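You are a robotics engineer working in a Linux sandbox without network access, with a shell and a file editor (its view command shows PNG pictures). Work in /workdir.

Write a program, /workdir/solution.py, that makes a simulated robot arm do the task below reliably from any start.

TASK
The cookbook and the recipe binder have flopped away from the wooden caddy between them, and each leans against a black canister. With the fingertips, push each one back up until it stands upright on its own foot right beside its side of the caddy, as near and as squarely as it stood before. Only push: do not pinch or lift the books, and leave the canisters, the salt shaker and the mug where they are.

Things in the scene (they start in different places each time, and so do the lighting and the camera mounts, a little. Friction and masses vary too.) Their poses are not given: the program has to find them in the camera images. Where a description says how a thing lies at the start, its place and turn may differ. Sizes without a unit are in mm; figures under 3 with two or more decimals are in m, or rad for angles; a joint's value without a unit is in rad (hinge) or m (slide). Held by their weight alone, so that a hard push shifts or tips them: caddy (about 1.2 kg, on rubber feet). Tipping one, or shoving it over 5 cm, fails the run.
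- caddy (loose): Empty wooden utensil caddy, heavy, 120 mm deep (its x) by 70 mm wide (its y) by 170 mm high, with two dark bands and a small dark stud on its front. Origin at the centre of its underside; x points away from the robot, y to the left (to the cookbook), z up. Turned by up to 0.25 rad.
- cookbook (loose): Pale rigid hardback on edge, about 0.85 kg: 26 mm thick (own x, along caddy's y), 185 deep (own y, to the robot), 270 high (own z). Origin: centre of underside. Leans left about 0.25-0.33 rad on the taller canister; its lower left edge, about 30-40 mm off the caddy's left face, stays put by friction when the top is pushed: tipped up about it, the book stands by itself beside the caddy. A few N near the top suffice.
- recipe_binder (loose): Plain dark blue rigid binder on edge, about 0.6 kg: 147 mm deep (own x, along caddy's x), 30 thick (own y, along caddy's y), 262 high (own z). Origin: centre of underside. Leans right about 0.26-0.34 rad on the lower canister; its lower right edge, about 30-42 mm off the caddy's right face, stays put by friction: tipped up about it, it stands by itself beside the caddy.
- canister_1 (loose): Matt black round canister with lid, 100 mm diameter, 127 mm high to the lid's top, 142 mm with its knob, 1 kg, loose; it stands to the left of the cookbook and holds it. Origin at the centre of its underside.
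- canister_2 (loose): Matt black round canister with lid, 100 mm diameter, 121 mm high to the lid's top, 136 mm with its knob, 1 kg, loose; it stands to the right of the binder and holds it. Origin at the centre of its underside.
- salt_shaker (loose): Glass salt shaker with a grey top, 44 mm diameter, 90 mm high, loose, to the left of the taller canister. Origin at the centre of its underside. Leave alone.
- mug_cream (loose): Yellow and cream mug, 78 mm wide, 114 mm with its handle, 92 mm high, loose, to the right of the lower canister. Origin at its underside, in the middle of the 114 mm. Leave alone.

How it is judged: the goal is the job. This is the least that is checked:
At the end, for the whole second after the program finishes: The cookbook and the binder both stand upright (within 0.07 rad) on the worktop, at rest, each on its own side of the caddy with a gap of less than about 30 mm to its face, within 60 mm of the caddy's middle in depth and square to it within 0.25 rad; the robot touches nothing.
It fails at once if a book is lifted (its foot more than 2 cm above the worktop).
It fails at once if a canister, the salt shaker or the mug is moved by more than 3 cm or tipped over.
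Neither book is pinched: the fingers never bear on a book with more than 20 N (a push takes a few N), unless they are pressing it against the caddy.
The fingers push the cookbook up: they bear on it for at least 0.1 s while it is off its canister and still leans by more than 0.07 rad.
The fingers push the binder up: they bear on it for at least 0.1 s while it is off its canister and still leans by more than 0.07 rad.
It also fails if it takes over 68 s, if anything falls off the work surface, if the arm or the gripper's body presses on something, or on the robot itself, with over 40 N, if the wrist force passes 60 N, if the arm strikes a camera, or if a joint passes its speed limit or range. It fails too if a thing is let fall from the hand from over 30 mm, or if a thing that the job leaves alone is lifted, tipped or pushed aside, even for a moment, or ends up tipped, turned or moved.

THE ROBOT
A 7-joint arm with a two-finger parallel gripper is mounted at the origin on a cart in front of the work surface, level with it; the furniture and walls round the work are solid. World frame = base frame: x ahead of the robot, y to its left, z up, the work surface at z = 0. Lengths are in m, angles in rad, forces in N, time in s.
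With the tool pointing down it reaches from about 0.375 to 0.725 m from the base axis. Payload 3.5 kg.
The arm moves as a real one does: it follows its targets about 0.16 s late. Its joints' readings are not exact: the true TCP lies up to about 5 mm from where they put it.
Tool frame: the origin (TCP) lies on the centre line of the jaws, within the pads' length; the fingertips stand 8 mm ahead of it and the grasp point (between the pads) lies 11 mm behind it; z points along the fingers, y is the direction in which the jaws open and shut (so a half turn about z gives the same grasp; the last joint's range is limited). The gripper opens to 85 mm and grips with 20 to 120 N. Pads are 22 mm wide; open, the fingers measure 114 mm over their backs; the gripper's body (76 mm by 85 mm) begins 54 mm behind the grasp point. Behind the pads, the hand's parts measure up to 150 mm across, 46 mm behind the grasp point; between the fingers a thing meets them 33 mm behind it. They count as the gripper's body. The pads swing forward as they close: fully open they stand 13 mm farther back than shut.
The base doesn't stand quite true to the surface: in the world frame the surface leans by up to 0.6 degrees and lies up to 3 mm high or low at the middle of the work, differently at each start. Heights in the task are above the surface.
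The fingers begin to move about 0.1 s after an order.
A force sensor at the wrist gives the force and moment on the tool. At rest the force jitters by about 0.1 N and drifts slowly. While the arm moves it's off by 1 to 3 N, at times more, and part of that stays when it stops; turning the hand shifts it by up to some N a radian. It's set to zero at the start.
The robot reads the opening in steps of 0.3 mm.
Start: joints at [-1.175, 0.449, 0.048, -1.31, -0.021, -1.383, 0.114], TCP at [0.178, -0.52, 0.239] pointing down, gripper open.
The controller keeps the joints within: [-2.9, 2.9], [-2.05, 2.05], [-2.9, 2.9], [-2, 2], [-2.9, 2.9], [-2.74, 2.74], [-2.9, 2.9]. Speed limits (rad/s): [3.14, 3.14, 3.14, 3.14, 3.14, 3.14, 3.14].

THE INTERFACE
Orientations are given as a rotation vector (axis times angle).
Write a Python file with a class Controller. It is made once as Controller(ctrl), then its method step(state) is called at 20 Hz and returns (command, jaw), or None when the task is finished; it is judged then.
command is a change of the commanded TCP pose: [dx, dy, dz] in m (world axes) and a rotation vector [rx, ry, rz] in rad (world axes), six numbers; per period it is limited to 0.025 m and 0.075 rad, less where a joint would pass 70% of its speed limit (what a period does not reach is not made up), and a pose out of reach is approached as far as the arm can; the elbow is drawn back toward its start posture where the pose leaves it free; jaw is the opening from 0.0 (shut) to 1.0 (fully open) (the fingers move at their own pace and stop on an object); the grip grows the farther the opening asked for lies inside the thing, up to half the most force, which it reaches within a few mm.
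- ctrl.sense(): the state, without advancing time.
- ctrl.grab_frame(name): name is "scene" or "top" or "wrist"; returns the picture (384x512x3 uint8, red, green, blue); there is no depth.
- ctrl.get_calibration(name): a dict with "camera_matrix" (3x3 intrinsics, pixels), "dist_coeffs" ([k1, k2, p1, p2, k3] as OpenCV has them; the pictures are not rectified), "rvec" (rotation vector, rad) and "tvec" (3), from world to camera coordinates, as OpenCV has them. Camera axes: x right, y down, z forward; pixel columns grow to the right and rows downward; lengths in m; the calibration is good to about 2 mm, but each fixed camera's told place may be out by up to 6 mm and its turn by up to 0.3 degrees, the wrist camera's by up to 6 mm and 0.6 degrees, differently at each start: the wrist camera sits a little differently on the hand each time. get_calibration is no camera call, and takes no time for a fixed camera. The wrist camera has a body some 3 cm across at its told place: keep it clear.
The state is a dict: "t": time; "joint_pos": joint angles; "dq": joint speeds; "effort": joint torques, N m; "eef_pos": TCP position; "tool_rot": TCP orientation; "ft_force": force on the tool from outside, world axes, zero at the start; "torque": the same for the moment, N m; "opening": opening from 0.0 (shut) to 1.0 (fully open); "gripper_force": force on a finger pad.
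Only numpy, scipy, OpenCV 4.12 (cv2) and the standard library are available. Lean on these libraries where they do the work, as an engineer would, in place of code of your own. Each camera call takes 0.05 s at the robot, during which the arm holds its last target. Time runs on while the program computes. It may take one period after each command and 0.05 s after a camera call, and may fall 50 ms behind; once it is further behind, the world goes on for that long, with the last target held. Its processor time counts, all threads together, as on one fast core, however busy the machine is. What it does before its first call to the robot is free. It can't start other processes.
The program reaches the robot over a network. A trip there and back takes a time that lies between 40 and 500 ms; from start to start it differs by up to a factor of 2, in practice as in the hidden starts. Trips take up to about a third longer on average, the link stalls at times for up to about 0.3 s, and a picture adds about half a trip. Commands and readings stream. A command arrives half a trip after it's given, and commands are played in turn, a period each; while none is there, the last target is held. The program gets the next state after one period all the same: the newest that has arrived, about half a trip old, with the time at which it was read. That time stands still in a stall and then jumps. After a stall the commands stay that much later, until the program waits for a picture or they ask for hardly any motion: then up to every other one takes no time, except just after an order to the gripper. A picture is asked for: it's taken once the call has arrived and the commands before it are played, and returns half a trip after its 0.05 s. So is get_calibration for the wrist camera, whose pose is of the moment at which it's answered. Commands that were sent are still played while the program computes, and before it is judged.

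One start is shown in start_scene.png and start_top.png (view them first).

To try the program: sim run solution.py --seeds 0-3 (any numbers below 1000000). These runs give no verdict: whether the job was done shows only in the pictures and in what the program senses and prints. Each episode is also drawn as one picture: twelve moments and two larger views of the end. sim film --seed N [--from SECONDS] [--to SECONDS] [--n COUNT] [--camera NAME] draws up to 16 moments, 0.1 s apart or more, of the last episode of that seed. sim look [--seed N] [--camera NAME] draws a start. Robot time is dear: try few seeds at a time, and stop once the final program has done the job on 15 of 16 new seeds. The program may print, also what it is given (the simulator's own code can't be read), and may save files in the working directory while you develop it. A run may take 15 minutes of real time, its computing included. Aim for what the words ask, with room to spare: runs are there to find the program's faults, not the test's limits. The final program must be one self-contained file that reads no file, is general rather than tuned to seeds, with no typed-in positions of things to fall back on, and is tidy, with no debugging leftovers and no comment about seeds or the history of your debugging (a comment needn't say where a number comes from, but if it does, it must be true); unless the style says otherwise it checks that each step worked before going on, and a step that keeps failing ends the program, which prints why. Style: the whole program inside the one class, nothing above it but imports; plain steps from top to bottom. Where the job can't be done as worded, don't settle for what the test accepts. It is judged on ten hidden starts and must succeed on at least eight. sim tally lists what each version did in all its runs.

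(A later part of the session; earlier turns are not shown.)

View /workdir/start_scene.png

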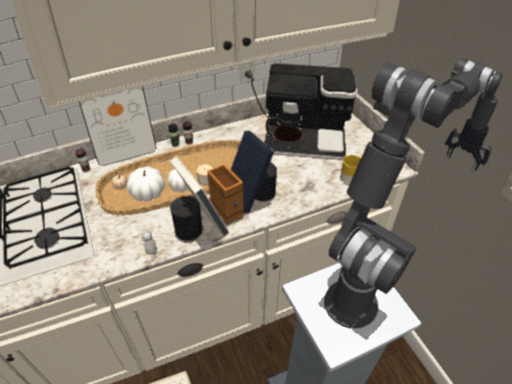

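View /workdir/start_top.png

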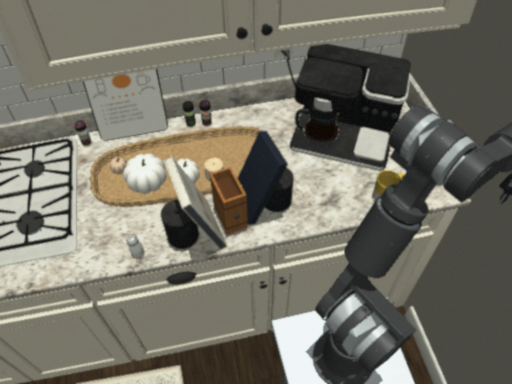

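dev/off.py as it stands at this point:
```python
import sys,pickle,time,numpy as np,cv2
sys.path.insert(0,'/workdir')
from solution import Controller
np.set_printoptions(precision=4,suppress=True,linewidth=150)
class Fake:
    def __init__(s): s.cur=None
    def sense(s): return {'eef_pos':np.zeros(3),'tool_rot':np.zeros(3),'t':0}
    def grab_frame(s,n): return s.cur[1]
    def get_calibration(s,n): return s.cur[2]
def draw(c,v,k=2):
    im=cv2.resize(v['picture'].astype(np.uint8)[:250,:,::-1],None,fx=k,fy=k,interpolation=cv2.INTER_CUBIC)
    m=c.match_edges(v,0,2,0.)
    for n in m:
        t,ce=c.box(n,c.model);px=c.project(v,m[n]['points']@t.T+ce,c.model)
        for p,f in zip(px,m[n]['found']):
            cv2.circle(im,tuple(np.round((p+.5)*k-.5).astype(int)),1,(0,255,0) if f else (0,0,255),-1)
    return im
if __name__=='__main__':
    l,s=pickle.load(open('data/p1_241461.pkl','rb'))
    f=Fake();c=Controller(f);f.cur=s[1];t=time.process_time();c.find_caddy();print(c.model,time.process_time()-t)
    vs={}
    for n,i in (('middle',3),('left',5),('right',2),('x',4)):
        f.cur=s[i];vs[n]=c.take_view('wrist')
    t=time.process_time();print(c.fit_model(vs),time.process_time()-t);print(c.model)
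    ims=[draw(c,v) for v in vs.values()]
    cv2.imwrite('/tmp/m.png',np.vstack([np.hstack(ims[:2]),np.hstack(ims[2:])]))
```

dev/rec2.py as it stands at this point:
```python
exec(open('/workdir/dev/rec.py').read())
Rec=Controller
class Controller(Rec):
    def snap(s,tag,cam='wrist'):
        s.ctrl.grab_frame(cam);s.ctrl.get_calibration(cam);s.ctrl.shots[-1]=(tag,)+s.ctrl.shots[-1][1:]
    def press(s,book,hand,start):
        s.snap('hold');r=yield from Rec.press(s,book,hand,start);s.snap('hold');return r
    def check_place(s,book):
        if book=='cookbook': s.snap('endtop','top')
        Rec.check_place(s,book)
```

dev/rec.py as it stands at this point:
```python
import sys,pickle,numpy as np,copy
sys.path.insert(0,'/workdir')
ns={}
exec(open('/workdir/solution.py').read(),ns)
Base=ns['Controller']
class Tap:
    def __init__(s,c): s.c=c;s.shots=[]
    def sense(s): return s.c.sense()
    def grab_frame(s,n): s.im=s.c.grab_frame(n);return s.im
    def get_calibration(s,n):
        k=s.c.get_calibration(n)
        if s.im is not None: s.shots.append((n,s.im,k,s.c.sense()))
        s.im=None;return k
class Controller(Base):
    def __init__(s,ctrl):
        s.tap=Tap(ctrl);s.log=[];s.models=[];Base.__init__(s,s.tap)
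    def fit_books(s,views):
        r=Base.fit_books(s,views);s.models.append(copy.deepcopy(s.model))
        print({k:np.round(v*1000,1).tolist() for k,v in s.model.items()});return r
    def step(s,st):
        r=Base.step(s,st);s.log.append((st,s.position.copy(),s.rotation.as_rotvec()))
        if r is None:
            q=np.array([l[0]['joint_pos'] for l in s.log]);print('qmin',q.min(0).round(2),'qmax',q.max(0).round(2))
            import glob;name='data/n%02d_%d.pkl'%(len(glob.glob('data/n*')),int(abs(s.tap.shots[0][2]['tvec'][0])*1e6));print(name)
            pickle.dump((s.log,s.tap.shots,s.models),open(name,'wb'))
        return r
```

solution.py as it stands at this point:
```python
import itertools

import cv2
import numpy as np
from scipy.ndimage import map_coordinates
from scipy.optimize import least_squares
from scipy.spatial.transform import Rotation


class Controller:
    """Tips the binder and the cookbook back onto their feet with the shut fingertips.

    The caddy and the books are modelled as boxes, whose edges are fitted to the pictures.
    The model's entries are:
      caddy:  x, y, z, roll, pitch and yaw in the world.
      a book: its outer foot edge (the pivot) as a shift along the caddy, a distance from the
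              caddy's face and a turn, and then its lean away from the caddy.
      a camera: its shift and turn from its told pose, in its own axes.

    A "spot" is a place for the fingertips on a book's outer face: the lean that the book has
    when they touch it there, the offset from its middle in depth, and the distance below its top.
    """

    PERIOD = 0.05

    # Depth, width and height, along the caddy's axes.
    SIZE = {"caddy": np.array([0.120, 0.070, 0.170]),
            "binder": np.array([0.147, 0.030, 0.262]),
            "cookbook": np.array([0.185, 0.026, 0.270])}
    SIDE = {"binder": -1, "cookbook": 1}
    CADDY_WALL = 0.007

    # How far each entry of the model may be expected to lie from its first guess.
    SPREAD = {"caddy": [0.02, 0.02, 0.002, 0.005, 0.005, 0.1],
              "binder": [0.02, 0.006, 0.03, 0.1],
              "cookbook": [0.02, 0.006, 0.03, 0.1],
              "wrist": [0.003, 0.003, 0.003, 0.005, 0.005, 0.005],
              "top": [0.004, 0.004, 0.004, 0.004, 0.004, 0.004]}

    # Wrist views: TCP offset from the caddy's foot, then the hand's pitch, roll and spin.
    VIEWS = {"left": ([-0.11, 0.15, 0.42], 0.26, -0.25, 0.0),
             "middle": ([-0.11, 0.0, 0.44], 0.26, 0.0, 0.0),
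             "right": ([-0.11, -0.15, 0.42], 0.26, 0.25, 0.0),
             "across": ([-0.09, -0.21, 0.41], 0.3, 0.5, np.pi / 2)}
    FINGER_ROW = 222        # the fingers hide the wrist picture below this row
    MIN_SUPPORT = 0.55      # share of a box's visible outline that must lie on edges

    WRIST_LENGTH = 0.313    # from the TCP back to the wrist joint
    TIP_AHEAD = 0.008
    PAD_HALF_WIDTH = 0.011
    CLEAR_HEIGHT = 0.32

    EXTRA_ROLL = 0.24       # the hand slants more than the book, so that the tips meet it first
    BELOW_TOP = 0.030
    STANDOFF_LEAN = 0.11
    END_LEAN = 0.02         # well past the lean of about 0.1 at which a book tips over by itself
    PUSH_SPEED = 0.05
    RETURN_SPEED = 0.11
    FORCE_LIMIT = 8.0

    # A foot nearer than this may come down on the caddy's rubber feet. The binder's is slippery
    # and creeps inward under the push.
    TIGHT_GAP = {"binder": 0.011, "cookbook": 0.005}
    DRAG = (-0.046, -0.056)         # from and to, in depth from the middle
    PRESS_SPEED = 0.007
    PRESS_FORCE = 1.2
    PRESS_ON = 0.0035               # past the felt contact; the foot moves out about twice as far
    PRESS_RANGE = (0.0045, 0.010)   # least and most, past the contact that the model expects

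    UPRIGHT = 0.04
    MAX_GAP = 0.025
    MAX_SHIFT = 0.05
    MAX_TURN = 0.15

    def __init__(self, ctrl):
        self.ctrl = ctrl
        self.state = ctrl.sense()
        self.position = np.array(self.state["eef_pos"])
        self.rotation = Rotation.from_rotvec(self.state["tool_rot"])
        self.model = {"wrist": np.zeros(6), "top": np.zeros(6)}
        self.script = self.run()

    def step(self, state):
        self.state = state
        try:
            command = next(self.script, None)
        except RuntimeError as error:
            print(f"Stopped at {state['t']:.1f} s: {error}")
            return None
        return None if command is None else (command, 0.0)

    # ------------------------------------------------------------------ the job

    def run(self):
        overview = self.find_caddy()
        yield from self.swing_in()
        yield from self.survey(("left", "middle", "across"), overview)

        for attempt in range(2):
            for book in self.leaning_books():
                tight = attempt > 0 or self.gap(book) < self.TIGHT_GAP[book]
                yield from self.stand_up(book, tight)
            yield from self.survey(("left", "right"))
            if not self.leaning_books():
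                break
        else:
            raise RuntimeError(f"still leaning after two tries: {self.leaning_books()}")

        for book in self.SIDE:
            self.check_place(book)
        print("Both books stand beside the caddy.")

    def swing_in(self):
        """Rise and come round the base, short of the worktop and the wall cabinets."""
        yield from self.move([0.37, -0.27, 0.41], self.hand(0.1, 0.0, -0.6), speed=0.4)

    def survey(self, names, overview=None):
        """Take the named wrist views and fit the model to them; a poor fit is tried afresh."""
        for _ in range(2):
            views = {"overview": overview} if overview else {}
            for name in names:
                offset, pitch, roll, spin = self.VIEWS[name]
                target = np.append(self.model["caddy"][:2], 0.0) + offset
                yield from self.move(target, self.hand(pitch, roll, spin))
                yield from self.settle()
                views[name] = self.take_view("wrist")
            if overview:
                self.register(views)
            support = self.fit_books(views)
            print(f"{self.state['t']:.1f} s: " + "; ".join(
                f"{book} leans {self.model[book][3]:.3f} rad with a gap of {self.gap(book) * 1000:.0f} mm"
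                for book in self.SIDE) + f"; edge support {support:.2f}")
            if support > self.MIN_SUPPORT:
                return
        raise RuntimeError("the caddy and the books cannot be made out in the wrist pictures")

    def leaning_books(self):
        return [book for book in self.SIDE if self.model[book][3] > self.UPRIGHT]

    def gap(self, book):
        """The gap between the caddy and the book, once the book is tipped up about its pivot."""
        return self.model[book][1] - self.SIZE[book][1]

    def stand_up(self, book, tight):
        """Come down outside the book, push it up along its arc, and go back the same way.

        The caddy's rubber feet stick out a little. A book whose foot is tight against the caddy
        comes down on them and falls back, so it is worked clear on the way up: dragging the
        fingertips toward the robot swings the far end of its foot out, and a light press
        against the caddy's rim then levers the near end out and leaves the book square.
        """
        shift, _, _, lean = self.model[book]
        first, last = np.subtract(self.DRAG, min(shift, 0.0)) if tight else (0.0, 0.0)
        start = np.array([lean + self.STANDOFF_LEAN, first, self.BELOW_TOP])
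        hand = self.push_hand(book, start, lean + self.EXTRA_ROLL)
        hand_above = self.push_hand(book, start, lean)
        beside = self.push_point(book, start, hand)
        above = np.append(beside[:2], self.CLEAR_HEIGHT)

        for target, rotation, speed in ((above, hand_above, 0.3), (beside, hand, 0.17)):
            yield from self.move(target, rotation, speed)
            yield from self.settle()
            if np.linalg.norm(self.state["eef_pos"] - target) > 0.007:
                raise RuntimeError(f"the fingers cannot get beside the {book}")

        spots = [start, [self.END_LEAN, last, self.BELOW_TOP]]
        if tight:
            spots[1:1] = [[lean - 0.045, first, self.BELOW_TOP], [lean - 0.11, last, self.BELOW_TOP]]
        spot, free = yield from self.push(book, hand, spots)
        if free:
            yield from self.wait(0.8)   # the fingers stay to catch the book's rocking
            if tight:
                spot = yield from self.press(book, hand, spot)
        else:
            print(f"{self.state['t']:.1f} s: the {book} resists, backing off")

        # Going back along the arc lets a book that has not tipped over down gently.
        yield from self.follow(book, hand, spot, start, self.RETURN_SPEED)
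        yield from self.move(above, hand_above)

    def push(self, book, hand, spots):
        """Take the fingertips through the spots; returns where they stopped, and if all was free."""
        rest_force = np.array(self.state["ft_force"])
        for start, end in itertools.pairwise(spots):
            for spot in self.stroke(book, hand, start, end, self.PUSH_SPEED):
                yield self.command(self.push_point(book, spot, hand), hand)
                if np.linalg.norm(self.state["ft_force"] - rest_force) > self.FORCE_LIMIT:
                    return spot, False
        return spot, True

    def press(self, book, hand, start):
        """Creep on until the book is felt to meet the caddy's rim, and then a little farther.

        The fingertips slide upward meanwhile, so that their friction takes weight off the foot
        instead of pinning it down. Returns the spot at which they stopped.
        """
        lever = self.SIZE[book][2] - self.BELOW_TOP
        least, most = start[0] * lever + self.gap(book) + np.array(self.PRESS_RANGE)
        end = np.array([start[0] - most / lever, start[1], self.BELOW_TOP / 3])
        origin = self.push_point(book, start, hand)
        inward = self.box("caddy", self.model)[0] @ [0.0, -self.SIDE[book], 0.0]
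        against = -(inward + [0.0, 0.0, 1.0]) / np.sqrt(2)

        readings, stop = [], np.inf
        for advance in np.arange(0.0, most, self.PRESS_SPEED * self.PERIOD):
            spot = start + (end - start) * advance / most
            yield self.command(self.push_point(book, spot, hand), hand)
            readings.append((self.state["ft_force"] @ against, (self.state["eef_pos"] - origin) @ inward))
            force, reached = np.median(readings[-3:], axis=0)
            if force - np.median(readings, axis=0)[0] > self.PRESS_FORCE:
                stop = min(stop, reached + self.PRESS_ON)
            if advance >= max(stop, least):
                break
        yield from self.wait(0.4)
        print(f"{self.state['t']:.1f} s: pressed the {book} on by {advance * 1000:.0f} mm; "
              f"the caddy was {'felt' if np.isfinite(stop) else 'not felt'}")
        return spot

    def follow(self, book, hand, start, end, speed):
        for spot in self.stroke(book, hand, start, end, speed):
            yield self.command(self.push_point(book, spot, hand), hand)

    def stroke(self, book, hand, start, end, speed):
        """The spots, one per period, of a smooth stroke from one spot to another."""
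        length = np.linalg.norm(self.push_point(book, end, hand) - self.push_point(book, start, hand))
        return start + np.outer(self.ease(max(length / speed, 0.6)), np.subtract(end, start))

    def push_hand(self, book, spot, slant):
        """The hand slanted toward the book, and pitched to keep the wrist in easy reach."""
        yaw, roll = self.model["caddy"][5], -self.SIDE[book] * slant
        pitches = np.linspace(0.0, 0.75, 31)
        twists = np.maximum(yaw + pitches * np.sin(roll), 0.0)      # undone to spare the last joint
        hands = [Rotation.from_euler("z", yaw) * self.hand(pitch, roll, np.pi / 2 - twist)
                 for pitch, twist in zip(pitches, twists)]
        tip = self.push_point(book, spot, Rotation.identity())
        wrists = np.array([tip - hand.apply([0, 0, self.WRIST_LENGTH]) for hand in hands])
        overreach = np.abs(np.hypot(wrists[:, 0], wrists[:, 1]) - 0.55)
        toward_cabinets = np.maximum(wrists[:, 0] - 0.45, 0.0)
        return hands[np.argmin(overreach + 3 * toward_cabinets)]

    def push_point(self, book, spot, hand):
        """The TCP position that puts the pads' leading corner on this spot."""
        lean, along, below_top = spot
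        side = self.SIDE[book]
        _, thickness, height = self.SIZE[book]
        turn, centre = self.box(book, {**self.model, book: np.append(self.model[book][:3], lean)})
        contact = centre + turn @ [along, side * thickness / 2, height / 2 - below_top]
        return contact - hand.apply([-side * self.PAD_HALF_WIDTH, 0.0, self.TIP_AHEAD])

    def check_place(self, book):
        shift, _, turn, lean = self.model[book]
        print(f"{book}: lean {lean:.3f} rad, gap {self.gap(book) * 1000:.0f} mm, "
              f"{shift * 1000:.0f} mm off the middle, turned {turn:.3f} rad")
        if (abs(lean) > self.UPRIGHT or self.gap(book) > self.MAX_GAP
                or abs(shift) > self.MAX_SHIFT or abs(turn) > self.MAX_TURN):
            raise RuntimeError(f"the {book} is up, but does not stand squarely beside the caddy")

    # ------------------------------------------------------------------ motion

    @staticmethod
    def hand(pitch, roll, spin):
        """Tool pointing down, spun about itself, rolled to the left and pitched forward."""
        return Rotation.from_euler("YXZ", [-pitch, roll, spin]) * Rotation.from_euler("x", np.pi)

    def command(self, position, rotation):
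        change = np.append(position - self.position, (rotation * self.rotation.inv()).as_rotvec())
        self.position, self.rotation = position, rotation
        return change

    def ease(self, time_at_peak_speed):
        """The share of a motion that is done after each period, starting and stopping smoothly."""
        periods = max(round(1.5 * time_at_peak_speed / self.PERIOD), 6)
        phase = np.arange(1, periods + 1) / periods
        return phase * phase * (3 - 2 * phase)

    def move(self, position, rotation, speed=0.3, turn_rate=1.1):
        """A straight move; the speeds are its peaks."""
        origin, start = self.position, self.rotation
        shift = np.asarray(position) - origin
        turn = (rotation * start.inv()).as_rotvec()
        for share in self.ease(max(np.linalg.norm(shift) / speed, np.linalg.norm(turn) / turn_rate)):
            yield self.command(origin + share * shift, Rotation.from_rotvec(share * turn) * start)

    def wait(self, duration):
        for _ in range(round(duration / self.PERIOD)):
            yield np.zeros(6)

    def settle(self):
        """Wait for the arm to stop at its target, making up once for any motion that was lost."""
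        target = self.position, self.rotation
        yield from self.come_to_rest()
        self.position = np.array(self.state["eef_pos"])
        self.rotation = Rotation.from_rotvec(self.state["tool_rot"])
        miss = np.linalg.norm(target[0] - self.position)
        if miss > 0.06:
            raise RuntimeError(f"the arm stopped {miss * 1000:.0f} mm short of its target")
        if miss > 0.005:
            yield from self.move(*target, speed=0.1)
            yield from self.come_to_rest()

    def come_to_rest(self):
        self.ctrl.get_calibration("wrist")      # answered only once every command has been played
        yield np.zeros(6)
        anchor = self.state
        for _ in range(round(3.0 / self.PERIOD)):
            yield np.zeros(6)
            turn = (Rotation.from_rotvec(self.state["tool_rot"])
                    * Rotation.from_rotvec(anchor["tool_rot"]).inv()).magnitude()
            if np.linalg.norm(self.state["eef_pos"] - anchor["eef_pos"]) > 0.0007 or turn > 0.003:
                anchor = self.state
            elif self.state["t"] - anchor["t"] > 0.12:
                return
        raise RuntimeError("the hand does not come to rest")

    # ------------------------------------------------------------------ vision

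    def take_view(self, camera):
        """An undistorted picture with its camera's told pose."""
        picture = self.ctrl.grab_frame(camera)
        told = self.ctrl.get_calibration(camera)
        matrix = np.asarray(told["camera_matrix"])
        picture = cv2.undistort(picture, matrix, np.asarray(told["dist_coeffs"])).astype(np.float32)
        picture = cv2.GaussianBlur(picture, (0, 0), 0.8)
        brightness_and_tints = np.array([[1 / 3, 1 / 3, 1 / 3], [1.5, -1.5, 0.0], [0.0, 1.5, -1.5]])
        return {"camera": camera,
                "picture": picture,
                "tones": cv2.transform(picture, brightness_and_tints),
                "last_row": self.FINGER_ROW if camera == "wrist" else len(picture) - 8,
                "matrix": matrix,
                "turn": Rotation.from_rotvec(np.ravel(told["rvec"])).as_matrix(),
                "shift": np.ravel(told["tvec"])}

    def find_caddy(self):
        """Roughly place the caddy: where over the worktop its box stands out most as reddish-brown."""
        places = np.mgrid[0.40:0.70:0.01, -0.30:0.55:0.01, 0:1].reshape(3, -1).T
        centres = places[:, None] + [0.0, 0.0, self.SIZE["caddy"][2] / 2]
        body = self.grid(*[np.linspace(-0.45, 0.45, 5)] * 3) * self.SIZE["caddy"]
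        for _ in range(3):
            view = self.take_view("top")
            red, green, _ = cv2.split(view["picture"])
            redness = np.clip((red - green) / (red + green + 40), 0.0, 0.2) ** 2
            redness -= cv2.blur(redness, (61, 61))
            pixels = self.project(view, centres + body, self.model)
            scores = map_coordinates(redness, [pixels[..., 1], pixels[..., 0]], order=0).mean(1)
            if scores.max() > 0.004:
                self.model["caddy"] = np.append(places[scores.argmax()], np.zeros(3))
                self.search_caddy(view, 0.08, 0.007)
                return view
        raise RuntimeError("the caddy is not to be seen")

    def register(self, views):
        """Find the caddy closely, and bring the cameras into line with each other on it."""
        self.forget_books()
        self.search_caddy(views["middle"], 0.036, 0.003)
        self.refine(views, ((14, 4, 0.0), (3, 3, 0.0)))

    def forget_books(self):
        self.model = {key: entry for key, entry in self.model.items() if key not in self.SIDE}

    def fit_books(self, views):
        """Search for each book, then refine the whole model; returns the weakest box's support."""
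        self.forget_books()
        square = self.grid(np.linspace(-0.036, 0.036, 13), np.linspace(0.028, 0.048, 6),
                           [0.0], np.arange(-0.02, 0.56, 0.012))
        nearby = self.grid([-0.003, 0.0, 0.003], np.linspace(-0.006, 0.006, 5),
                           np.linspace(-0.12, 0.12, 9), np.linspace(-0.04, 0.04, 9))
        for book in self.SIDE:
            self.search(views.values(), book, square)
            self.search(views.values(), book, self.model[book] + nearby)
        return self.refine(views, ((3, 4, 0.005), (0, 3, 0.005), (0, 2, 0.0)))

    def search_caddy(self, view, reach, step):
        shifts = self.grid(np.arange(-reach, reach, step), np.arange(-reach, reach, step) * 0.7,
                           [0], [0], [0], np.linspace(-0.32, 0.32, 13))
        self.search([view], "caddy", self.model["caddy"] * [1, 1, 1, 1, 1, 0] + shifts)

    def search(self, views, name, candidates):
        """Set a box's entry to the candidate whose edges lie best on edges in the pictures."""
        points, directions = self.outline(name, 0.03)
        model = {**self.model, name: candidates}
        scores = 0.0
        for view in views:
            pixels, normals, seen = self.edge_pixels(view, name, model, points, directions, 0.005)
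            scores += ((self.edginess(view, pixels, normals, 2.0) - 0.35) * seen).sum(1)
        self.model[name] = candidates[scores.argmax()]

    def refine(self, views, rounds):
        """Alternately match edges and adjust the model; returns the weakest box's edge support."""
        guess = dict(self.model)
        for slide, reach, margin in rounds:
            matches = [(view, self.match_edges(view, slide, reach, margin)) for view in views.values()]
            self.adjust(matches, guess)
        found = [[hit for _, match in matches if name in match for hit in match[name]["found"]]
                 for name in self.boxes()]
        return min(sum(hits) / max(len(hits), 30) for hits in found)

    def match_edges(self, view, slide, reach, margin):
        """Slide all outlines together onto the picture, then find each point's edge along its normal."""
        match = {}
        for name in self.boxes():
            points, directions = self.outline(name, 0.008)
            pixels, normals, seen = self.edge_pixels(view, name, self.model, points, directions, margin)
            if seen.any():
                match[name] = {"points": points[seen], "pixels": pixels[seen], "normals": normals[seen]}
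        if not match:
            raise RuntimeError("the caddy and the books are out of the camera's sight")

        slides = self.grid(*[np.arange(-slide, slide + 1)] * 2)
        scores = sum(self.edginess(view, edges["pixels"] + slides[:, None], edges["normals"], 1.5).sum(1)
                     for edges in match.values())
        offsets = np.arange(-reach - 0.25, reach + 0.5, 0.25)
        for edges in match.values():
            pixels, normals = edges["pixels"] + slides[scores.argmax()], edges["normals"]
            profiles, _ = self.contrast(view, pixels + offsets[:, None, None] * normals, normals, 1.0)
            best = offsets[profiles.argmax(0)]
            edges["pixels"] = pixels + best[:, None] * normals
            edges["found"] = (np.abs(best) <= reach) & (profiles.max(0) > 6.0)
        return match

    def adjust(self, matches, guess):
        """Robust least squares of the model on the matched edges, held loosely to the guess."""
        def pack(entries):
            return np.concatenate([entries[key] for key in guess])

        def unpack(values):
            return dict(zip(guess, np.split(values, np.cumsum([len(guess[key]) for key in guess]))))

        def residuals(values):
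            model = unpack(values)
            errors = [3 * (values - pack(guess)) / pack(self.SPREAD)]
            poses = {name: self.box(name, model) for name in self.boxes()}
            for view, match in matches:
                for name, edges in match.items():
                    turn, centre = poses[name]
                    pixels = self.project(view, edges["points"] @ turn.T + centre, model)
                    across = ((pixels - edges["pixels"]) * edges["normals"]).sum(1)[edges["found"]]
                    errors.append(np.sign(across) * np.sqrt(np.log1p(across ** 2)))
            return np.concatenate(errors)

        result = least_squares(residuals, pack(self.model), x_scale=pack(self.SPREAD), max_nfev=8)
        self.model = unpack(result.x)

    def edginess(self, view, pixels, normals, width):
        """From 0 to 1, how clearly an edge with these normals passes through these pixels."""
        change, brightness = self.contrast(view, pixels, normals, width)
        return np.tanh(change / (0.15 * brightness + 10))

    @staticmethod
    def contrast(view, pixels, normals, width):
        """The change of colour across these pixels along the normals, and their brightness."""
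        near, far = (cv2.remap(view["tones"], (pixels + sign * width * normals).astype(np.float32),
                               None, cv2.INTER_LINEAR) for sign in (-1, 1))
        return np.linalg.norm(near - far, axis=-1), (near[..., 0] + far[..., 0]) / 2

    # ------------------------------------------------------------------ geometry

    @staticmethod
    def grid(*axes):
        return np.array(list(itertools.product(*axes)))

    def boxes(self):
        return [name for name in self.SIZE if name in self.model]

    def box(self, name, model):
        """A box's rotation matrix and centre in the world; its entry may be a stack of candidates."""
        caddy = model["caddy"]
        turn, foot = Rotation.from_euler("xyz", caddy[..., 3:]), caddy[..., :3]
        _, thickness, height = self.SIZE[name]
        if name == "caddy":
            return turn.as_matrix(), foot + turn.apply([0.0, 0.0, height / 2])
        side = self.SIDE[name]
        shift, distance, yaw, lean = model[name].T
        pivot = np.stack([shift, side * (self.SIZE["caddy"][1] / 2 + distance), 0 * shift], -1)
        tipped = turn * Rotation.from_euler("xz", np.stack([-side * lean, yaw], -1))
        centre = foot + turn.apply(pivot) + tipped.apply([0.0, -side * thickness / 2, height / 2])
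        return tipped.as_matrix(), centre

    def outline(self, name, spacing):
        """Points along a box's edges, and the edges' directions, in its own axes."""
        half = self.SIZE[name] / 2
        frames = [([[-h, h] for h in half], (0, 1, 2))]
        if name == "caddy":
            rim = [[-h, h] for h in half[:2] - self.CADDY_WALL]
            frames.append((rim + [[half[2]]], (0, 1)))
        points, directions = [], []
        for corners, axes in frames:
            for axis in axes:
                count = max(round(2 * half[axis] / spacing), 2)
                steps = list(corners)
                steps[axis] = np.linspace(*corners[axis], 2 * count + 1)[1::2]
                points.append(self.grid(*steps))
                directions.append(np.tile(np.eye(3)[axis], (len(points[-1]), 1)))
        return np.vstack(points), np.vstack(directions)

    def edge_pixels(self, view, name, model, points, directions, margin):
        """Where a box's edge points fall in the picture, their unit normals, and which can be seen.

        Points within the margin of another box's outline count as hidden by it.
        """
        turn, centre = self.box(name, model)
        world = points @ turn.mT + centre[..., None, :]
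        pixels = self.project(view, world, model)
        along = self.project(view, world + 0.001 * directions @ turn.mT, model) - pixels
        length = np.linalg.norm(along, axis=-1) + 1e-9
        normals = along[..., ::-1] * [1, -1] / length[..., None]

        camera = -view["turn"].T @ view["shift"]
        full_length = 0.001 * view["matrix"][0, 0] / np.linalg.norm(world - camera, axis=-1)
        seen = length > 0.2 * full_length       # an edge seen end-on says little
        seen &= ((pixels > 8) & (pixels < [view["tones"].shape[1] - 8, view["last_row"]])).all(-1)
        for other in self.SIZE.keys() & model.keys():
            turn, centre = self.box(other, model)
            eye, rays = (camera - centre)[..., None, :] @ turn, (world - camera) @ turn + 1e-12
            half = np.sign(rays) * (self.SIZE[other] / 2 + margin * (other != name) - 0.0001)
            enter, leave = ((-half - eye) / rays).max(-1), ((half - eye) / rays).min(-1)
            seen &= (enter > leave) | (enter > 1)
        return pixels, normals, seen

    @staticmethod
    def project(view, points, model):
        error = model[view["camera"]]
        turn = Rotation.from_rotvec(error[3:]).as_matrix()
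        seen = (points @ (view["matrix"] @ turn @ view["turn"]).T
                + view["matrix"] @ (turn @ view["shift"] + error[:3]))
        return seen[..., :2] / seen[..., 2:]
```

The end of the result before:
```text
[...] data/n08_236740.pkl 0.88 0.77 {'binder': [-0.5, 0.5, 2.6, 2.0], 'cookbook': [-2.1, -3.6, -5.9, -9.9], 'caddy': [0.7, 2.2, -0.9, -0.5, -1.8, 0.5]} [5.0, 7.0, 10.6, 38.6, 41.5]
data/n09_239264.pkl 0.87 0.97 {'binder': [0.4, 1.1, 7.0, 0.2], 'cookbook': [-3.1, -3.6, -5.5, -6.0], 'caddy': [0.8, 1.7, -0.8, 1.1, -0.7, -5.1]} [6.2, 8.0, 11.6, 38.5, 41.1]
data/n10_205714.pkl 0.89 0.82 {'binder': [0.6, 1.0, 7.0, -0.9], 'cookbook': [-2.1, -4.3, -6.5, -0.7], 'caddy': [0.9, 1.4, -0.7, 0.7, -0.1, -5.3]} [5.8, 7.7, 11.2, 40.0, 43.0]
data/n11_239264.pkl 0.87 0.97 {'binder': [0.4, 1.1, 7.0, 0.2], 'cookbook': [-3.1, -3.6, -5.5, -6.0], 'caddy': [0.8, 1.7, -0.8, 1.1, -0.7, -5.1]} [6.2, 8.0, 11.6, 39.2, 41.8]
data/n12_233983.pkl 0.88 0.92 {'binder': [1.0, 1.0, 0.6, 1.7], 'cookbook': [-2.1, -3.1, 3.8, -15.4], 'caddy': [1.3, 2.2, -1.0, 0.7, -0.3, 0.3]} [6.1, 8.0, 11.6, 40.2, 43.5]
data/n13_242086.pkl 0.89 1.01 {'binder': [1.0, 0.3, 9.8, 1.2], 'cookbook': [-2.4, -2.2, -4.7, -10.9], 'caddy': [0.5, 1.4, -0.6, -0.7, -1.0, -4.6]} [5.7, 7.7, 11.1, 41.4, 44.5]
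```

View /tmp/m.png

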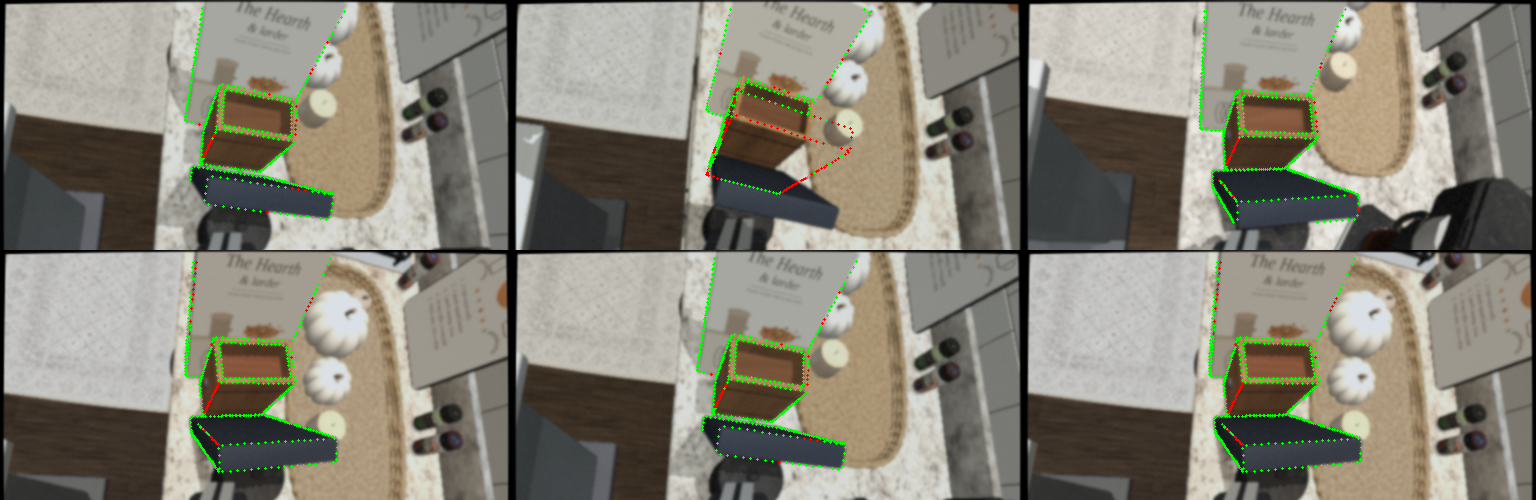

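```bash
cd /workdir && cat > dev/single2.py <<'E'
import sys;sys.path.insert(0,'dev')
from off import *
import glob,copy
for label,idx,mi in (('left lean',[0],0),('middle lean',[1],0),('left up',[3],1),('right up',[4],1)):
  print(label)
  for f in sorted(glob.glob('data/n*.pkl')):
    log,shots,models=pickle.load(open(f,'rb'))
    if 'wrist' not in models[0]: continue
    fk=Fake();c=Controller(fk);c.model=copy.deepcopy(models[0]);c.model['cookbook']=models[mi]['cookbook'].copy()
    w=[s for s in shots if s[0]=='wrist'];v={}
    for i in idx: fk.cur=w[i];v[i]=c.take_view('wrist')
    t=time.process_time()
    square = c.grid(np.linspace(-0.036, 0.036, 13), np.linspace(0.028, 0.048, 6),[0.0], np.arange(-0.02, 0.56, 0.012))
    nearby = c.grid([-0.003, 0.0, 0.003], np.linspace(-0.006, 0.006, 5),np.linspace(-0.12, 0.12, 9), np.linspace(-0.04, 0.04, 9))
    c.search(v.values(),'binder',square);c.search(v.values(),'binder',c.model['binder']+nearby)
    s=c.refine(v,((3, 4, 0.005), (0, 3, 0.005), (0, 2, 0.0)))
    print(' ',f[5:8],round(s,2),round(time.process_time()-t,2),{k:((c.model[k]-models[mi][k])*1000).round(1).tolist() for k in('binder','cookbook','caddy')})
E
python3 dev/single2.py; python3 - <<'E'
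import pickle,numpy as np
log,shots,models=pickle.load(open('/workdir/data/n12_233983.pkl','rb'))
for l in log[::10]: print(round(l[0]['t'],1),np.round(l[1],3),end=' | ')
E
```

```text
left lean
  n06 0.9 0.73 {'binder': [-0.8, -0.8, 9.1, 6.2], 'cookbook': [4.1, 1.5, 7.1, -0.7], 'caddy': [-0.2, -1.5, -0.2, 1.1, -0.8, 2.3]}
  n07 0.87 1.01 {'binder': [-1.8, 4.4, 8.2, -26.8], 'cookbook': [-0.2, 0.8, -4.5, 1.5], 'caddy': [-0.4, -1.6, -0.4, 1.6, -1.2, 1.3]}
  n08 0.81 0.95 {'binder': [0.2, 2.8, 6.2, -12.5], 'cookbook': [-0.5, 0.5, 4.8, -0.3], 'caddy': [-0.2, -0.9, -0.2, 1.2, -0.9, -3.3]}
  n09 0.97 0.91 {'binder': [0.1, 3.7, -54.1, -24.5], 'cookbook': [2.5, 0.4, -6.3, 0.9], 'caddy': [0.2, -0.9, -0.1, 0.5, 1.5, 11.6]}
  n10 0.9 0.94 {'binder': [-0.8, -0.8, 9.1, 6.2], 'cookbook': [4.1, 1.5, 7.1, -0.7], 'caddy': [-0.2, -1.5, -0.2, 1.1, -0.8, 2.3]}
  n11 0.97 0.96 {'binder': [0.1, 3.7, -54.1, -24.5], 'cookbook': [2.5, 0.4, -6.3, 0.9], 'caddy': [0.2, -0.9, -0.1, 0.5, 1.5, 11.6]}
  n12 0.85 0.95 {'binder': [-0.6, 9.5, -7.6, -51.5], 'cookbook': [-1.8, 0.8, -6.3, -0.2], 'caddy': [-0.8, -1.1, -0.2, 1.1, -1.6, 7.4]}
  n13 0.81 0.93 {'binder': [0.8, 5.1, -45.7, -29.6], 'cookbook': [-1.3, 0.9, -0.1, -5.8], 'caddy': [-0.7, 0.3, 0.2, 0.7, -0.6, 3.5]}
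middle lean
  n06 0.87 0.75 {'binder': [-0.8, 0.9, -1.7, -0.7], 'cookbook': [1.6, -1.7, 5.1, 14.8], 'caddy': [0.1, 0.6, -0.1, 1.8, -0.7, 7.2]}
  n07 0.97 0.94 {'binder': [-1.0, 3.4, 3.9, -12.7], 'cookbook': [0.1, -1.1, 1.8, 11.9], 'caddy': [0.4, 0.2, -0.2, 1.8, -1.4, 4.2]}
  n08 0.88 0.92 {'binder': [0.2, 5.7, -39.3, -29.4], 'cookbook': [2.6, -0.6, -11.1, 5.0], 'caddy': [0.3, -0.3, 0.3, 1.3, 1.7, 17.1]}
  n09 0.94 0.89 {'binder': [-0.8, 3.3, -4.7, -13.6], 'cookbook': [0.1, -2.7, -0.1, 14.9], 'caddy': [1.0, 0.5, 0.3, 1.4, 0.3, 3.5]}
  n10 0.87 0.93 {'binder': [-0.8, 0.9, -1.7, -0.7], 'cookbook': [1.6, -1.7, 5.1, 14.8], 'caddy': [0.1, 0.6, -0.1, 1.8, -0.7, 7.2]}
  n11 0.94 0.93 {'binder': [-0.8, 3.3, -4.7, -13.6], 'cookbook': [0.1, -2.7, -0.1, 14.9], 'caddy': [1.0, 0.5, 0.3, 1.4, 0.3, 3.5]}
  n12 0.76 0.93 {'binder': [-0.8, 5.5, 8.8, -24.0], 'cookbook': [0.5, -1.7, 0.2, 11.1], 'caddy': [0.0, -0.1, -0.2, 1.6, -2.3, 0.5]}
  n13 0.9 0.92 {'binder': [-0.7, 2.2, -16.1, -7.0], 'cookbook': [1.9, -1.5, -4.5, 7.4], 'caddy': [-0.0, -0.1, 0.1, 0.8, -1.2, 10.2]}
left up
  n06 0.96 0.49 {'binder': [0.6, 14.9, -3.7, -50.4], 'cookbook': [0.1, -0.1, 0.2, -5.9], 'caddy': [0.4, 0.6, -0.6, -2.3, -0.0, -2.1]}
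  n07 0.82 0.94 {'binder': [-2.5, 6.5, 8.4, -23.1], 'cookbook': [-0.5, 0.2, -0.9, -0.5], 'caddy': [-0.3, -2.9, -0.2, -0.8, -1.0, -3.4]}
  n08 0.82 0.57 {'binder': [-2.8, 13.9, -98.2, -55.0], 'cookbook': [1.6, -0.2, -19.1, -2.3], 'caddy': [0.6, 1.1, -0.6, -0.8, -0.5, 22.3]}
  n09 0.96 0.29 {'binder': [-1.0, 10.9, -6.5, -34.4], 'cookbook': [-0.2, 0.9, 10.6, -1.9], 'caddy': [0.2, -2.6, -0.9, -0.1, 1.5, -9.1]}
  n10 0.97 0.41 {'binder': [0.5, 16.8, -2.0, -56.3], 'cookbook': [0.2, -0.2, -1.0, -5.0], 'caddy': [0.4, 0.7, -0.7, -1.7, 0.1, 0.2]}
  n11 0.94 0.56 {'binder': [-0.8, 13.1, -14.0, -43.5], 'cookbook': [0.4, 0.2, 3.5, 0.8], 'caddy': [0.2, -2.3, -0.7, 0.5, 1.4, -0.4]}
  n12 0.92 0.31 {'binder': [2.1, 12.1, 34.4, -39.9], 'cookbook': [-0.3, -0.7, 4.5, -0.7], 'caddy': [0.2, -0.3, -0.2, -0.1, 0.6, -6.1]}
  n13 0.8 0.31 {'binder': [-2.7, 8.9, -104.8, -32.1], 'cookbook': [1.5, -0.8, -17.5, -2.3], 'caddy': [0.7, 1.1, -0.6, -1.1, 1.0, 20.9]}
right up
  n06 0.92 0.31 {'binder': [1.6, -0.5, 30.6, 3.5], 'cookbook': [-0.7, -0.4, 15.2, 4.1], 'caddy': [0.7, 0.4, -1.0, -2.3, 0.3, -17.7]}
  n07 0.95 0.31 {'binder': [-0.1, 0.1, -9.4, -2.1], 'cookbook': [0.9, -1.5, -7.0, 6.5], 'caddy': [1.6, -2.0, -0.7, -0.2, 1.5, 2.9]}
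  n08 0.96 0.67 {'binder': [-0.5, 1.0, 0.4, -5.8], 'cookbook': [0.4, -1.6, -11.5, 8.8], 'caddy': [0.7, 1.4, -1.3, -0.0, 0.4, 9.0]}
  n09 0.95 0.89 {'binder': [-1.1, 0.8, 5.1, -4.6], 'cookbook': [-1.6, -2.2, -0.8, 10.9], 'caddy': [2.5, -1.1, -1.0, -0.4, 0.5, -6.6]}
  n10 0.93 0.55 {'binder': [1.5, -0.1, 32.3, 0.9], 'cookbook': [-0.6, -0.6, 14.7, 5.0], 'caddy': [0.8, 0.3, -1.0, -1.9, 0.4, -16.0]}
  n11 0.95 0.66 {'binder': [-1.9, 0.2, -6.8, -3.1], 'cookbook': [-1.2, -1.2, -6.7, 5.8], 'caddy': [2.5, -1.1, -0.8, -0.1, -0.3, 0.4]}
  n12 0.85 0.91 {'binder': [-0.6, -0.4, -4.3, -1.7], 'cookbook': [-0.2, -1.0, 2.6, 6.5], 'caddy': [0.9, -0.7, -0.6, -0.3, -0.0, -3.1]}
  n13 0.89 0.55 {'binder': [-0.1, 0.2, 2.6, -1.2], 'cookbook': [-0.4, -1.1, 1.6, 6.9], 'caddy': [1.6, 1.0, -1.3, -0.8, 0.7, -2.2]}
0.0 [ 0.18  -0.519  0.239] | 0.9 [ 0.248 -0.429  0.3  ] | 1.4 [ 0.346 -0.301  0.388] | 1.9 [ 0.371 -0.263  0.41 ] | 2.4 [ 0.377 -0.191  0.411] | 2.9 [ 0.387 -0.068  0.413] | 3.4 [0.399 0.078 0.416] | 3.9 [0.411 0.217 0.418] | 4.4 [0.419 0.318 0.419] | 4.9 [0.422 0.353 0.42 ] | 5.6 [0.422 0.353 0.42 ] | 6.5 [0.422 0.255 0.433] | 7.2 [0.422 0.203 0.44 ] | 8.2 [0.423 0.195 0.439] | 8.7 [0.427 0.148 0.432] | 9.2 [0.434 0.08  0.422] | 9.7 [0.439 0.019 0.414] | 10.2 [ 0.442 -0.007  0.41 ] | 10.8 [ 0.442 -0.007  0.41 ] | 13.7 [ 0.46  -0.001  0.383] | 14.4 [0.501 0.01  0.32 ] | 14.9 [0.501 0.01  0.32 ] | 15.4 [0.502 0.01  0.271] | 15.9 [0.501 0.01  0.205] | 16.6 [0.501 0.01  0.204] | 17.1 [0.501 0.011 0.205] | 17.6 [0.502 0.03  0.214] | 18.1 [0.502 0.043 0.219] | 18.6 [0.495 0.052 0.223] | 19.1 [0.492 0.058 0.224] | 19.6 [0.492 0.074 0.228] | 20.1 [0.492 0.097 0.232] | 20.6 [0.492 0.115 0.233] | 21.1 [0.492 0.117 0.234] | 21.6 [0.492 0.117 0.234] | 22.5 [0.492 0.12  0.238] | 23.0 [0.492 0.124 0.243] | 23.5 [0.492 0.127 0.248] | 24.0 [0.492 0.13  0.25 ] | 25.1 [0.493 0.119 0.249] | 25.6 [0.496 0.073 0.238] | 26.1 [0.5   0.027 0.216] | 26.6 [0.501 0.01  0.207] | 27.1 [0.501 0.01  0.318] | 27.6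 [0.504 0.064 0.32 ] | 28.1 [0.511 0.201 0.32 ] | 28.6 [0.518 0.334 0.32 ] | 29.3 [0.521 0.378 0.32 ] | 29.8 [0.521 0.376 0.317] | 30.3 [0.521 0.377 0.245] | 30.9 [0.521 0.378 0.224] | 31.4 [0.521 0.377 0.225] | 31.9 [0.52  0.364 0.23 ] | 32.5 [0.52  0.342 0.236] | 33.0 [0.52  0.318 0.241] | 33.5 [0.519 0.298 0.243] | 34.0 [0.519 0.288 0.243] | 34.5 [0.519 0.288 0.243] | 35.0 [0.519 0.292 0.243] | 35.5 [0.52  0.337 0.238] | 35.9 [0.521 0.376 0.225] | 36.5 [0.521 0.378 0.31 ] | 37.0 [0.511 0.375 0.33 ] | 37.5 [0.481 0.367 0.361] | 38.0 [0.446 0.357 0.396] | 38.5 [0.424 0.351 0.418] | 39.1 [0.423 0.35  0.42 ] | 40.2 [0.423 0.347 0.42 ] | 40.7 [0.423 0.245 0.42 ] | 41.2 [0.423 0.103 0.42 ] | 41.9 [0.423 0.05  0.42 ] | 42.4 [0.423 0.05  0.42 ] | 42.9 [0.423 0.05  0.42 ] |
```

```bash
cd /workdir && python3 - <<'E'
s=open('solution.py').read()
old=s[s.index("    def run(self):"):s.index("    def gap(self, book):")]
new='''    def run(self):
        overview = self.find_caddy()
        yield from self.swing_in()
        yield from self.survey(("left", "middle", "across"), ("binder", "cookbook"), overview)

        for book in ("binder", "cookbook"):
            for attempt in range(2):
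                tight = attempt > 0 or self.gap(book) < self.TIGHT_GAP[book]
                yield from self.stand_up(book, tight)
                yield from self.inspect(book)
                if self.model[book][3] < self.UPRIGHT:
                    break
            else:
                raise RuntimeError(f"the {book} still leans after two tries")

        yield from self.inspect("binder")       # it must have stayed up meanwhile
        self.check_place("binder")
        self.check_place("cookbook")
        print("Both books stand beside the caddy.")

    def swing_in(self):
        """Rise and come round the base, short of the worktop and the wall cabinets."""
        yield from self.move([0.37, -0.27, 0.41], self.hand(0.1, 0.0, -0.6), speed=0.4)

    def survey(self, names, books, overview=None):
        """Take the named wrist views and find these books in them; a poor fit is tried afresh."""
        for _ in range(2):
            views = {"overview": overview} if overview else {}
            for name in names:
                offset, pitch, roll, spin = self.VIEWS[name]
                target = np.append(self.model["caddy"][:2], 0.0) + offset
                yield from self.move(target, self.hand(pitch, roll, spin))
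                yield from self.settle()
                views[name] = self.take_view("wrist")
            if overview:
                self.register(views)
            support = self.fit_books(views, books)
            print(f"{self.state['t']:.1f} s: " + "; ".join(
                f"{book} leans {self.model[book][3]:.3f} rad with a gap of {self.gap(book) * 1000:.0f} mm"
                for book in books) + f"; edge support {support:.2f}")
            if support > self.MIN_SUPPORT:
                return
        raise RuntimeError(f"the {' and the '.join(books)} cannot be made out beside the caddy")

    def inspect(self, book):
        """Measure one book anew from its own side, keeping the rest of the model."""
        known = dict(self.model)
        yield from self.survey(["left" if self.SIDE[book] > 0 else "right"], [book])
        self.model = {**known, book: self.model[book]}

'''
s=s.replace(old,new)
s=s.replace("def fit_books(self, views):\n        \"\"\"Search for each book, then","def fit_books(self, views, books):\n        \"\"\"Search for each of these books, then")
s=s.replace("        for book in self.SIDE:\n            self.search(views.values(), book, square)","        for book in books:\n            self.search(views.values(), book, square)")
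s=s.replace("PRESS_ON = 0.0035               # past the felt contact; the foot moves out about twice as far","PRESS_ON = 0.0035               # past the felt contact")
open('solution.py','w').write(s)
r=open('dev/rec.py').read()
r=r.replace("def fit_books(s,views):","def fit_books(s,views,books):").replace("Base.fit_books(s,views)","Base.fit_books(s,views,books)")
open('dev/rec.py','w').write(r)
E
cat > dev/single3.py <<'E'
import sys;sys.path.insert(0,'dev')
from off import *
import glob,copy
from scipy.spatial.transform import Rotation as R
for f in sorted(glob.glob('data/n*.pkl')+glob.glob('data/r_*.pkl')):
    d=pickle.load(open(f,'rb'))
    if len(d)<3 or not d[2]: continue
    log,shots,models=d
    base={'wrist':np.zeros(6),'top':np.zeros(6),**{k:v for k,v in models[0].items() if k in('caddy','wrist','top')}}
    w=[s for s in shots if s[0]=='wrist']
    for i,s in enumerate(w):
        dy=s[3]['eef_pos'][1]-base['caddy'][1]
        if not .12<abs(dy)<.18: continue
        book='cookbook' if dy>0 else 'binder'
        ref=models[0 if s[3]['t']<16 else 1 if len(models)>1 else 0]
        fk=Fake();c=Controller(fk);c.model=copy.deepcopy(base);fk.cur=s
        t=time.process_time();sup=c.fit_books({0:c.take_view('wrist')},[book])
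        print(f[5:9],book,round(s[3]['t']),round(sup,2),round(time.process_time()-t,2),(c.model[book]*1000).round(1),((c.model[book]-ref[book])*1000).round(1))
E
python3 dev/single3.py | sort -k2,2 -k3,3n
```

```text
n06_ binder 38 0.98 0.21 [-1.  33.5 40.5  8.1] [ 2.6 -0.1 37.2  3.6]
n07_ binder 41 0.99 0.22 [  5.1  33.6 -26.5   8.9] [ -0.4   0.6 -13.1  -2.2]
n08_ binder 41 0.99 0.22 [-12.5  34.4  -3.8   5. ] [-1.1  1.2 -6.2 -5.3]
n09_ binder 41 0.98 0.23 [-16.1  33.4 -61.5   3.7] [-1.3  1.4  2.1 -5.1]
n11_ binder 42 0.96 0.23 [-16.4  33.7 -29.8   5.1] [ -2.3   0.7 -10.7  -4.1]
n10_ binder 43 0.98 0.23 [-1.5 35.4 41.   7.6] [ 2.3  0.1 36.5  1.2]
n12_ binder 43 0.89 0.23 [13.8 32.8  0.1 -0.9] [-1.1 -0.1 -5.6 -2.3]
n13_ binder 44 0.89 0.24 [-10.4  42.7  19.3  -1.4] [-0.1  0.4  2.9 -1.7]
n05_ cookbook 5 0.9 0.24 [-10.7  35.3   5.2 331.4] [  0.6   7.8  10.9 -34.3]
n08_ cookbook 5 0.79 0.23 [ -7.7  34.4   7.6 327.5] [ 1.1  0.9  8.  -5.1]
n06_ cookbook 6 0.91 0.22 [  2.8  37.2  -1.1 326. ] [ 4.4  1.4  3.8 -2.7]
n07_ cookbook 6 0.87 0.23 [ -4.9  36.9 -14.8 331.8] [-0.2  0.7  2.7 -0.9]
n09_ cookbook 6 0.95 0.24 [ 11.4  36.7   3.2 300.3] [ 2.2  0.7 11.7 -1.3]
n10_ cookbook 6 0.91 0.24 [  2.8  37.2  -1.1 326. ] [ 4.4  1.4  3.8 -2.7]
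n11_ cookbook 6 0.95 0.24 [ 11.4  36.7   3.2 300.3] [ 2.2  0.7 11.7 -1.3]
n12_ cookbook 6 0.59 0.23 [ 29.2  40.9  -0.9 -40.1] [  40.9    5.3   29.2 -334.2]
n13_ cookbook 6 0.59 0.24 [ 31.3  41.3 -11.3 -42.3] [  32.3    8.8   27.5 -358.4]
n01_ cookbook 7 0.85 0.26 [-16.6  26.9  10.9 372.1] [-7.3 -9.7 -2.4 32.8]
n02_ cookbook 7 0.88 0.23 [ -4.4  35.6  -1.9 337.8] [ 0.7 -1.9  8.4 11.2]
n03_ cookbook 7 0.96 0.23 [ -6.7  36.1   5.5 313.7] [ 2.7  0.4 -1.  -4.4]
n04_ cookbook 7 0.85 0.23 [ -9.9  35.2 -28.9 326.7] [  1.1   4.7   4.9 -25.2]
r_22 cookbook 7 0.85 0.24 [-16.6  26.9  10.9 372.1] [-7.3 -9.7 -2.4 32.8]
n00_ cookbook 9 0.83 0.26 [ -9.1  34.6 -24.4 339.7] [-0.9  6.4 -8.3 48.9]
r_21 cookbook 9 0.85 0.27 [ -9.9  28.7 -21.  363.9] [ -1.    0.3 -48.8 337.8]
r_21 cookbook 19 0.82 0.24 [ -9.3  28.1 -23.8 366.4] [-1.7  0.8 -6.3 58. ]
n02_ cookbook 35 0.61 0.23 [-5.  40.4 -0.9  4.6] [ 0.8  5.8  4.  -2.9]
n06_ cookbook 35 0.96 0.23 [ 0.6 36.1  0.1 -7.7] [ 0.3 -0.1 -2.9 -6.6]
r_22 cookbook 37 0.86 0.24 [-7.5 32.9  4.9  9.7] [-0.1 -2.5  5.   4.1]
n03_ cookbook 38 0.96 0.23 [-10.1  33.1  22.5   4.4] [-0.6 -1.6  2.8  5.8]
n07_ cookbook 38 0.93 0.23 [-5.5 36.3 -5.9 -1.2] [-0.5  0.2 -0.6 -1.1]
n09_ cookbook 38 0.94 0.23 [ 9.7 34.8  1.3  2.2] [ 0.4  0.5  7.4 -3.2]
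n05_ cookbook 39 0.87 0.22 [-9.  34.7  2.8  0.5] [ 0.3 -2.6 -6.3  5. ]
n08_ cookbook 39 0.97 0.23 [-9.  34.4 23.  -4.8] [ 0.4 -0.2 -4.5 -2.2]
n11_ cookbook 39 0.94 0.24 [ 9.8 34.9  2.4  4.9] [ 0.7 -0.1  2.2  0.1]
n10_ cookbook 40 0.97 0.24 [ 0.5 36.   0.9 -7.9] [ 0.1 -0.2 -1.8 -6. ]
n12_ cookbook 40 0.92 0.23 [-10.1  35.9 -33.4  -0.8] [ 0.8 -0.7 -7.  -1.4]
n04_ cookbook 41 0.93 0.23 [ -9.2  35.    0.7 -11.2] [  2.    0.9  -0.5 -11.1]
n13_ cookbook 41 0.86 0.24 [  0.8  34.1 -28.3  -3. ] [ 0.8  0.  -5.4 -3.8]
r_21 cookbook 47 0.94 0.24 [-6.1 35.8 -1.5 -5. ] [   1.4    8.5   15.9 -313.4]
```

```bash
cd /workdir && cat > dev/single4.py <<'E'
import sys;sys.path.insert(0,'dev')
from off import *
import glob,copy
def mk(off):
    class C(Controller):
        def search(self, views, name, candidates):
            points, directions = self.outline(name, 0.03)
            model = {**self.model, name: candidates}
            scores = 0.0;n=0
            for view in views:
                pixels, normals, seen = self.edge_pixels(view, name, model, points, directions, 0.005)
                scores += ((self.edginess(view, pixels, normals, 2.0) - off) * seen).sum(1)
            self.model[name] = candidates[scores.argmax()]
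    return C
cases=[]
for f in sorted(glob.glob('data/n*.pkl')):
    log,shots,models=pickle.load(open(f,'rb'))
    base={'wrist':np.zeros(6),'top':np.zeros(6),**{k:v for k,v in models[0].items() if k in('caddy','wrist','top')}}
    w=[s for s in shots if s[0]=='wrist']
    for i,s in enumerate(w):
        dy=s[3]['eef_pos'][1]-base['caddy'][1]
        ref=models[0 if s[3]['t']<16 else 1]
        for book in ('cookbook','binder'):
            own=dy*(1 if book=='cookbook' else -1)
            if own>-.05: cases.append((f[5:8],book,round(own,2),base,s,ref[book]))
print(len(cases))
for off in (.35,.45,.55,.65):
    bad=[];sups=[]
    for f,book,own,base,s,ref in cases:
        fk=Fake();c=mk(off)(fk);c.model=copy.deepcopy(base);fk.cur=s
        sup=c.fit_books({0:c.take_view('wrist')},[book])
        if abs(c.model[book][3]-ref[3])>.07: bad.append((f,book,float(own),round(float(ref[3]),2),round(float(c.model[book][3]),2),round(float(sup),2)))
        else: sups.append(sup)
    print(off,bad,np.sort(sups)[:6].round(2))
E
python3 dev/single4.py
```

```text
84
0.35 [('n02', 'binder', 0.0, -0.02, 0.16, 0.7), ('n04', 'binder', 0.0, -0.02, 0.13, 0.67), ('n07', 'binder', 0.21, 0.43, -0.01, 0.55), ('n12', 'cookbook', 0.15, 0.29, -0.04, 0.59), ('n13', 'cookbook', 0.16, 0.32, -0.04, 0.59)] [0.61 0.63 0.68 0.74 0.74 0.77]
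0.45 [('n02', 'cookbook', 0.01, 0.33, 0.24, 0.62), ('n02', 'binder', 0.0, -0.02, 0.16, 0.68)] [0.61 0.68 0.74 0.74 0.77 0.79]
0.55 [('n02', 'cookbook', 0.01, 0.33, -0.07, 0.64)] [0.61 0.63 0.68 0.74 0.79 0.79]
0.65 [('n02', 'cookbook', 0.01, 0.33, -0.01, 0.41), ('n04', 'binder', 0.21, 0.37, 0.5, 0.56)] [0.61 0.63 0.68 0.73 0.79 0.79]
```

```bash
cd /workdir && sed -i 's/2.0) - 0.35) \* seen/2.0) - 0.5) * seen/' solution.py && sed -i 's/for off in (.35,.45,.55,.65)/for off in (.5,)/' dev/single4.py && python3 dev/single4.py && cat > dev/full.py <<'E'
import sys;sys.path.insert(0,'dev')
from off import *
import glob,copy
import v13
for f in sorted(glob.glob('data/n*.pkl')):
    log,shots,models=pickle.load(open(f,'rb'))
    out=[]
    for C in (v13.Controller,Controller):
        fk=Fake();c=C(fk);fk.cur=[s for s in shots if s[0]=='top'][0];ov=c.find_caddy();vs={'overview':ov}
        w=[s for s in shots if s[0]=='wrist' and s[3]['t']<16]
        for i,s in enumerate(w):
            fk.cur=s;vs['middle' if abs(s[3]['eef_pos'][1]-c.model['caddy'][1])<.06 else i]=c.take_view('wrist')
        c.register(vs);sup=c.fit_books(vs,*([('binder','cookbook')] if C is Controller else []))
        out.append((sup,c.model))
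    print(f[5:8],len(w),round(out[0][0],2),round(out[1][0],2),[(out[1][1][k]*1000).round(1).tolist() for k in('binder','cookbook')],[((out[1][1][k]-out[0][1][k])*1000).round(1).tolist() for k in('binder','cookbook')])
E
python3 dev/full.py
```

```text
84
0.5 [('n02', 'cookbook', 0.01, 0.33, 0.24, 0.62)] [0.61 0.63 0.68 0.74 0.79 0.79]
n00 3 0.8 0.8 [[-0.2, 30.5, -12.5, 450.3], [-7.5, 29.5, -20.2, 361.4]] [[0.0, 0.0, 0.0, 0.0], [0.0, 0.0, 0.0, 0.0]]
n01 3 0.88 0.88 [[-7.4, 31.8, -42.3, 406.3], [-9.8, 35.8, 21.0, 340.1]] [[0.0, 0.0, 0.0, 0.0], [0.0, 0.0, 0.0, 0.0]]
n02 3 0.77 0.79 [[4.0, 29.4, -42.7, 400.5], [-6.1, 32.4, -5.0, 347.5]] [[0.0, -0.8, -0.4, 4.7], [-0.1, -1.4, 2.4, 4.9]]
n03 3 0.86 0.86 [[-8.4, 33.1, 30.7, 368.3], [-9.9, 35.2, 8.7, 318.6]] [[0.0, 0.0, 0.0, 0.0], [0.0, 0.0, 0.0, 0.0]]
n04 3 0.85 0.85 [[9.2, 33.6, -70.8, 366.9], [-10.7, 34.1, -32.0, 337.1]] [[0.0, 0.0, 0.0, 0.0], [0.0, 0.0, 0.0, 0.0]]
n05 3 0.86 0.85 [[-0.4, 30.0, -2.4, 400.4], [-10.2, 35.1, 5.8, 333.4]] [[0.1, 0.1, 5.2, -0.1], [-0.2, -0.0, 2.4, 0.2]]
n06 3 0.86 0.86 [[-3.8, 37.9, -36.6, 330.7], [-1.7, 35.9, -5.0, 328.0]] [[0.0, -0.4, -1.1, 1.8], [-0.1, 0.1, -0.1, -0.7]]
n07 3 0.88 0.88 [[7.3, 28.9, -5.8, 433.7], [-4.7, 36.4, -17.4, 332.0]] [[0.0, -0.4, 0.9, 1.5], [-0.0, 0.1, 0.1, -0.7]]
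n08 3 0.87 0.87 [[-10.8, 31.9, 21.4, 393.6], [-8.8, 33.4, -0.5, 332.9]] [[0.0, -0.2, -0.9, 0.7], [0.0, -0.1, -0.0, 0.3]]
n09 3 0.83 0.82 [[-11.6, 30.0, -12.3, 399.3], [9.1, 36.0, -8.6, 300.4]] [[-0.1, 0.1, 0.2, 0.6], [-0.1, -0.1, -0.2, -1.2]]
n10 3 0.86 0.86 [[-3.8, 37.9, -36.6, 330.7], [-1.7, 35.9, -5.0, 328.0]] [[0.0, -0.4, -1.1, 1.8], [-0.1, 0.1, -0.1, -0.7]]
n11 3 0.83 0.82 [[-11.6, 30.0, -12.3, 399.3], [9.1, 36.0, -8.6, 300.4]] [[-0.1, 0.1, 0.2, 0.6], [-0.1, -0.1, -0.2, -1.2]]
n12 3 0.86 0.85 [[15.5, 29.4, -17.2, 394.9], [-11.6, 35.6, -30.2, 293.8]] [[-0.0, -0.5, 0.4, 1.9], [-0.0, 0.0, -0.0, -0.3]]
n13 3 0.89 0.89 [[-9.6, 36.4, 17.5, 347.7], [-1.0, 32.6, -38.8, 316.1]] [[0.0, 0.0, 0.0, 0.0], [0.0, 0.0, 0.0, 0.0]]
```

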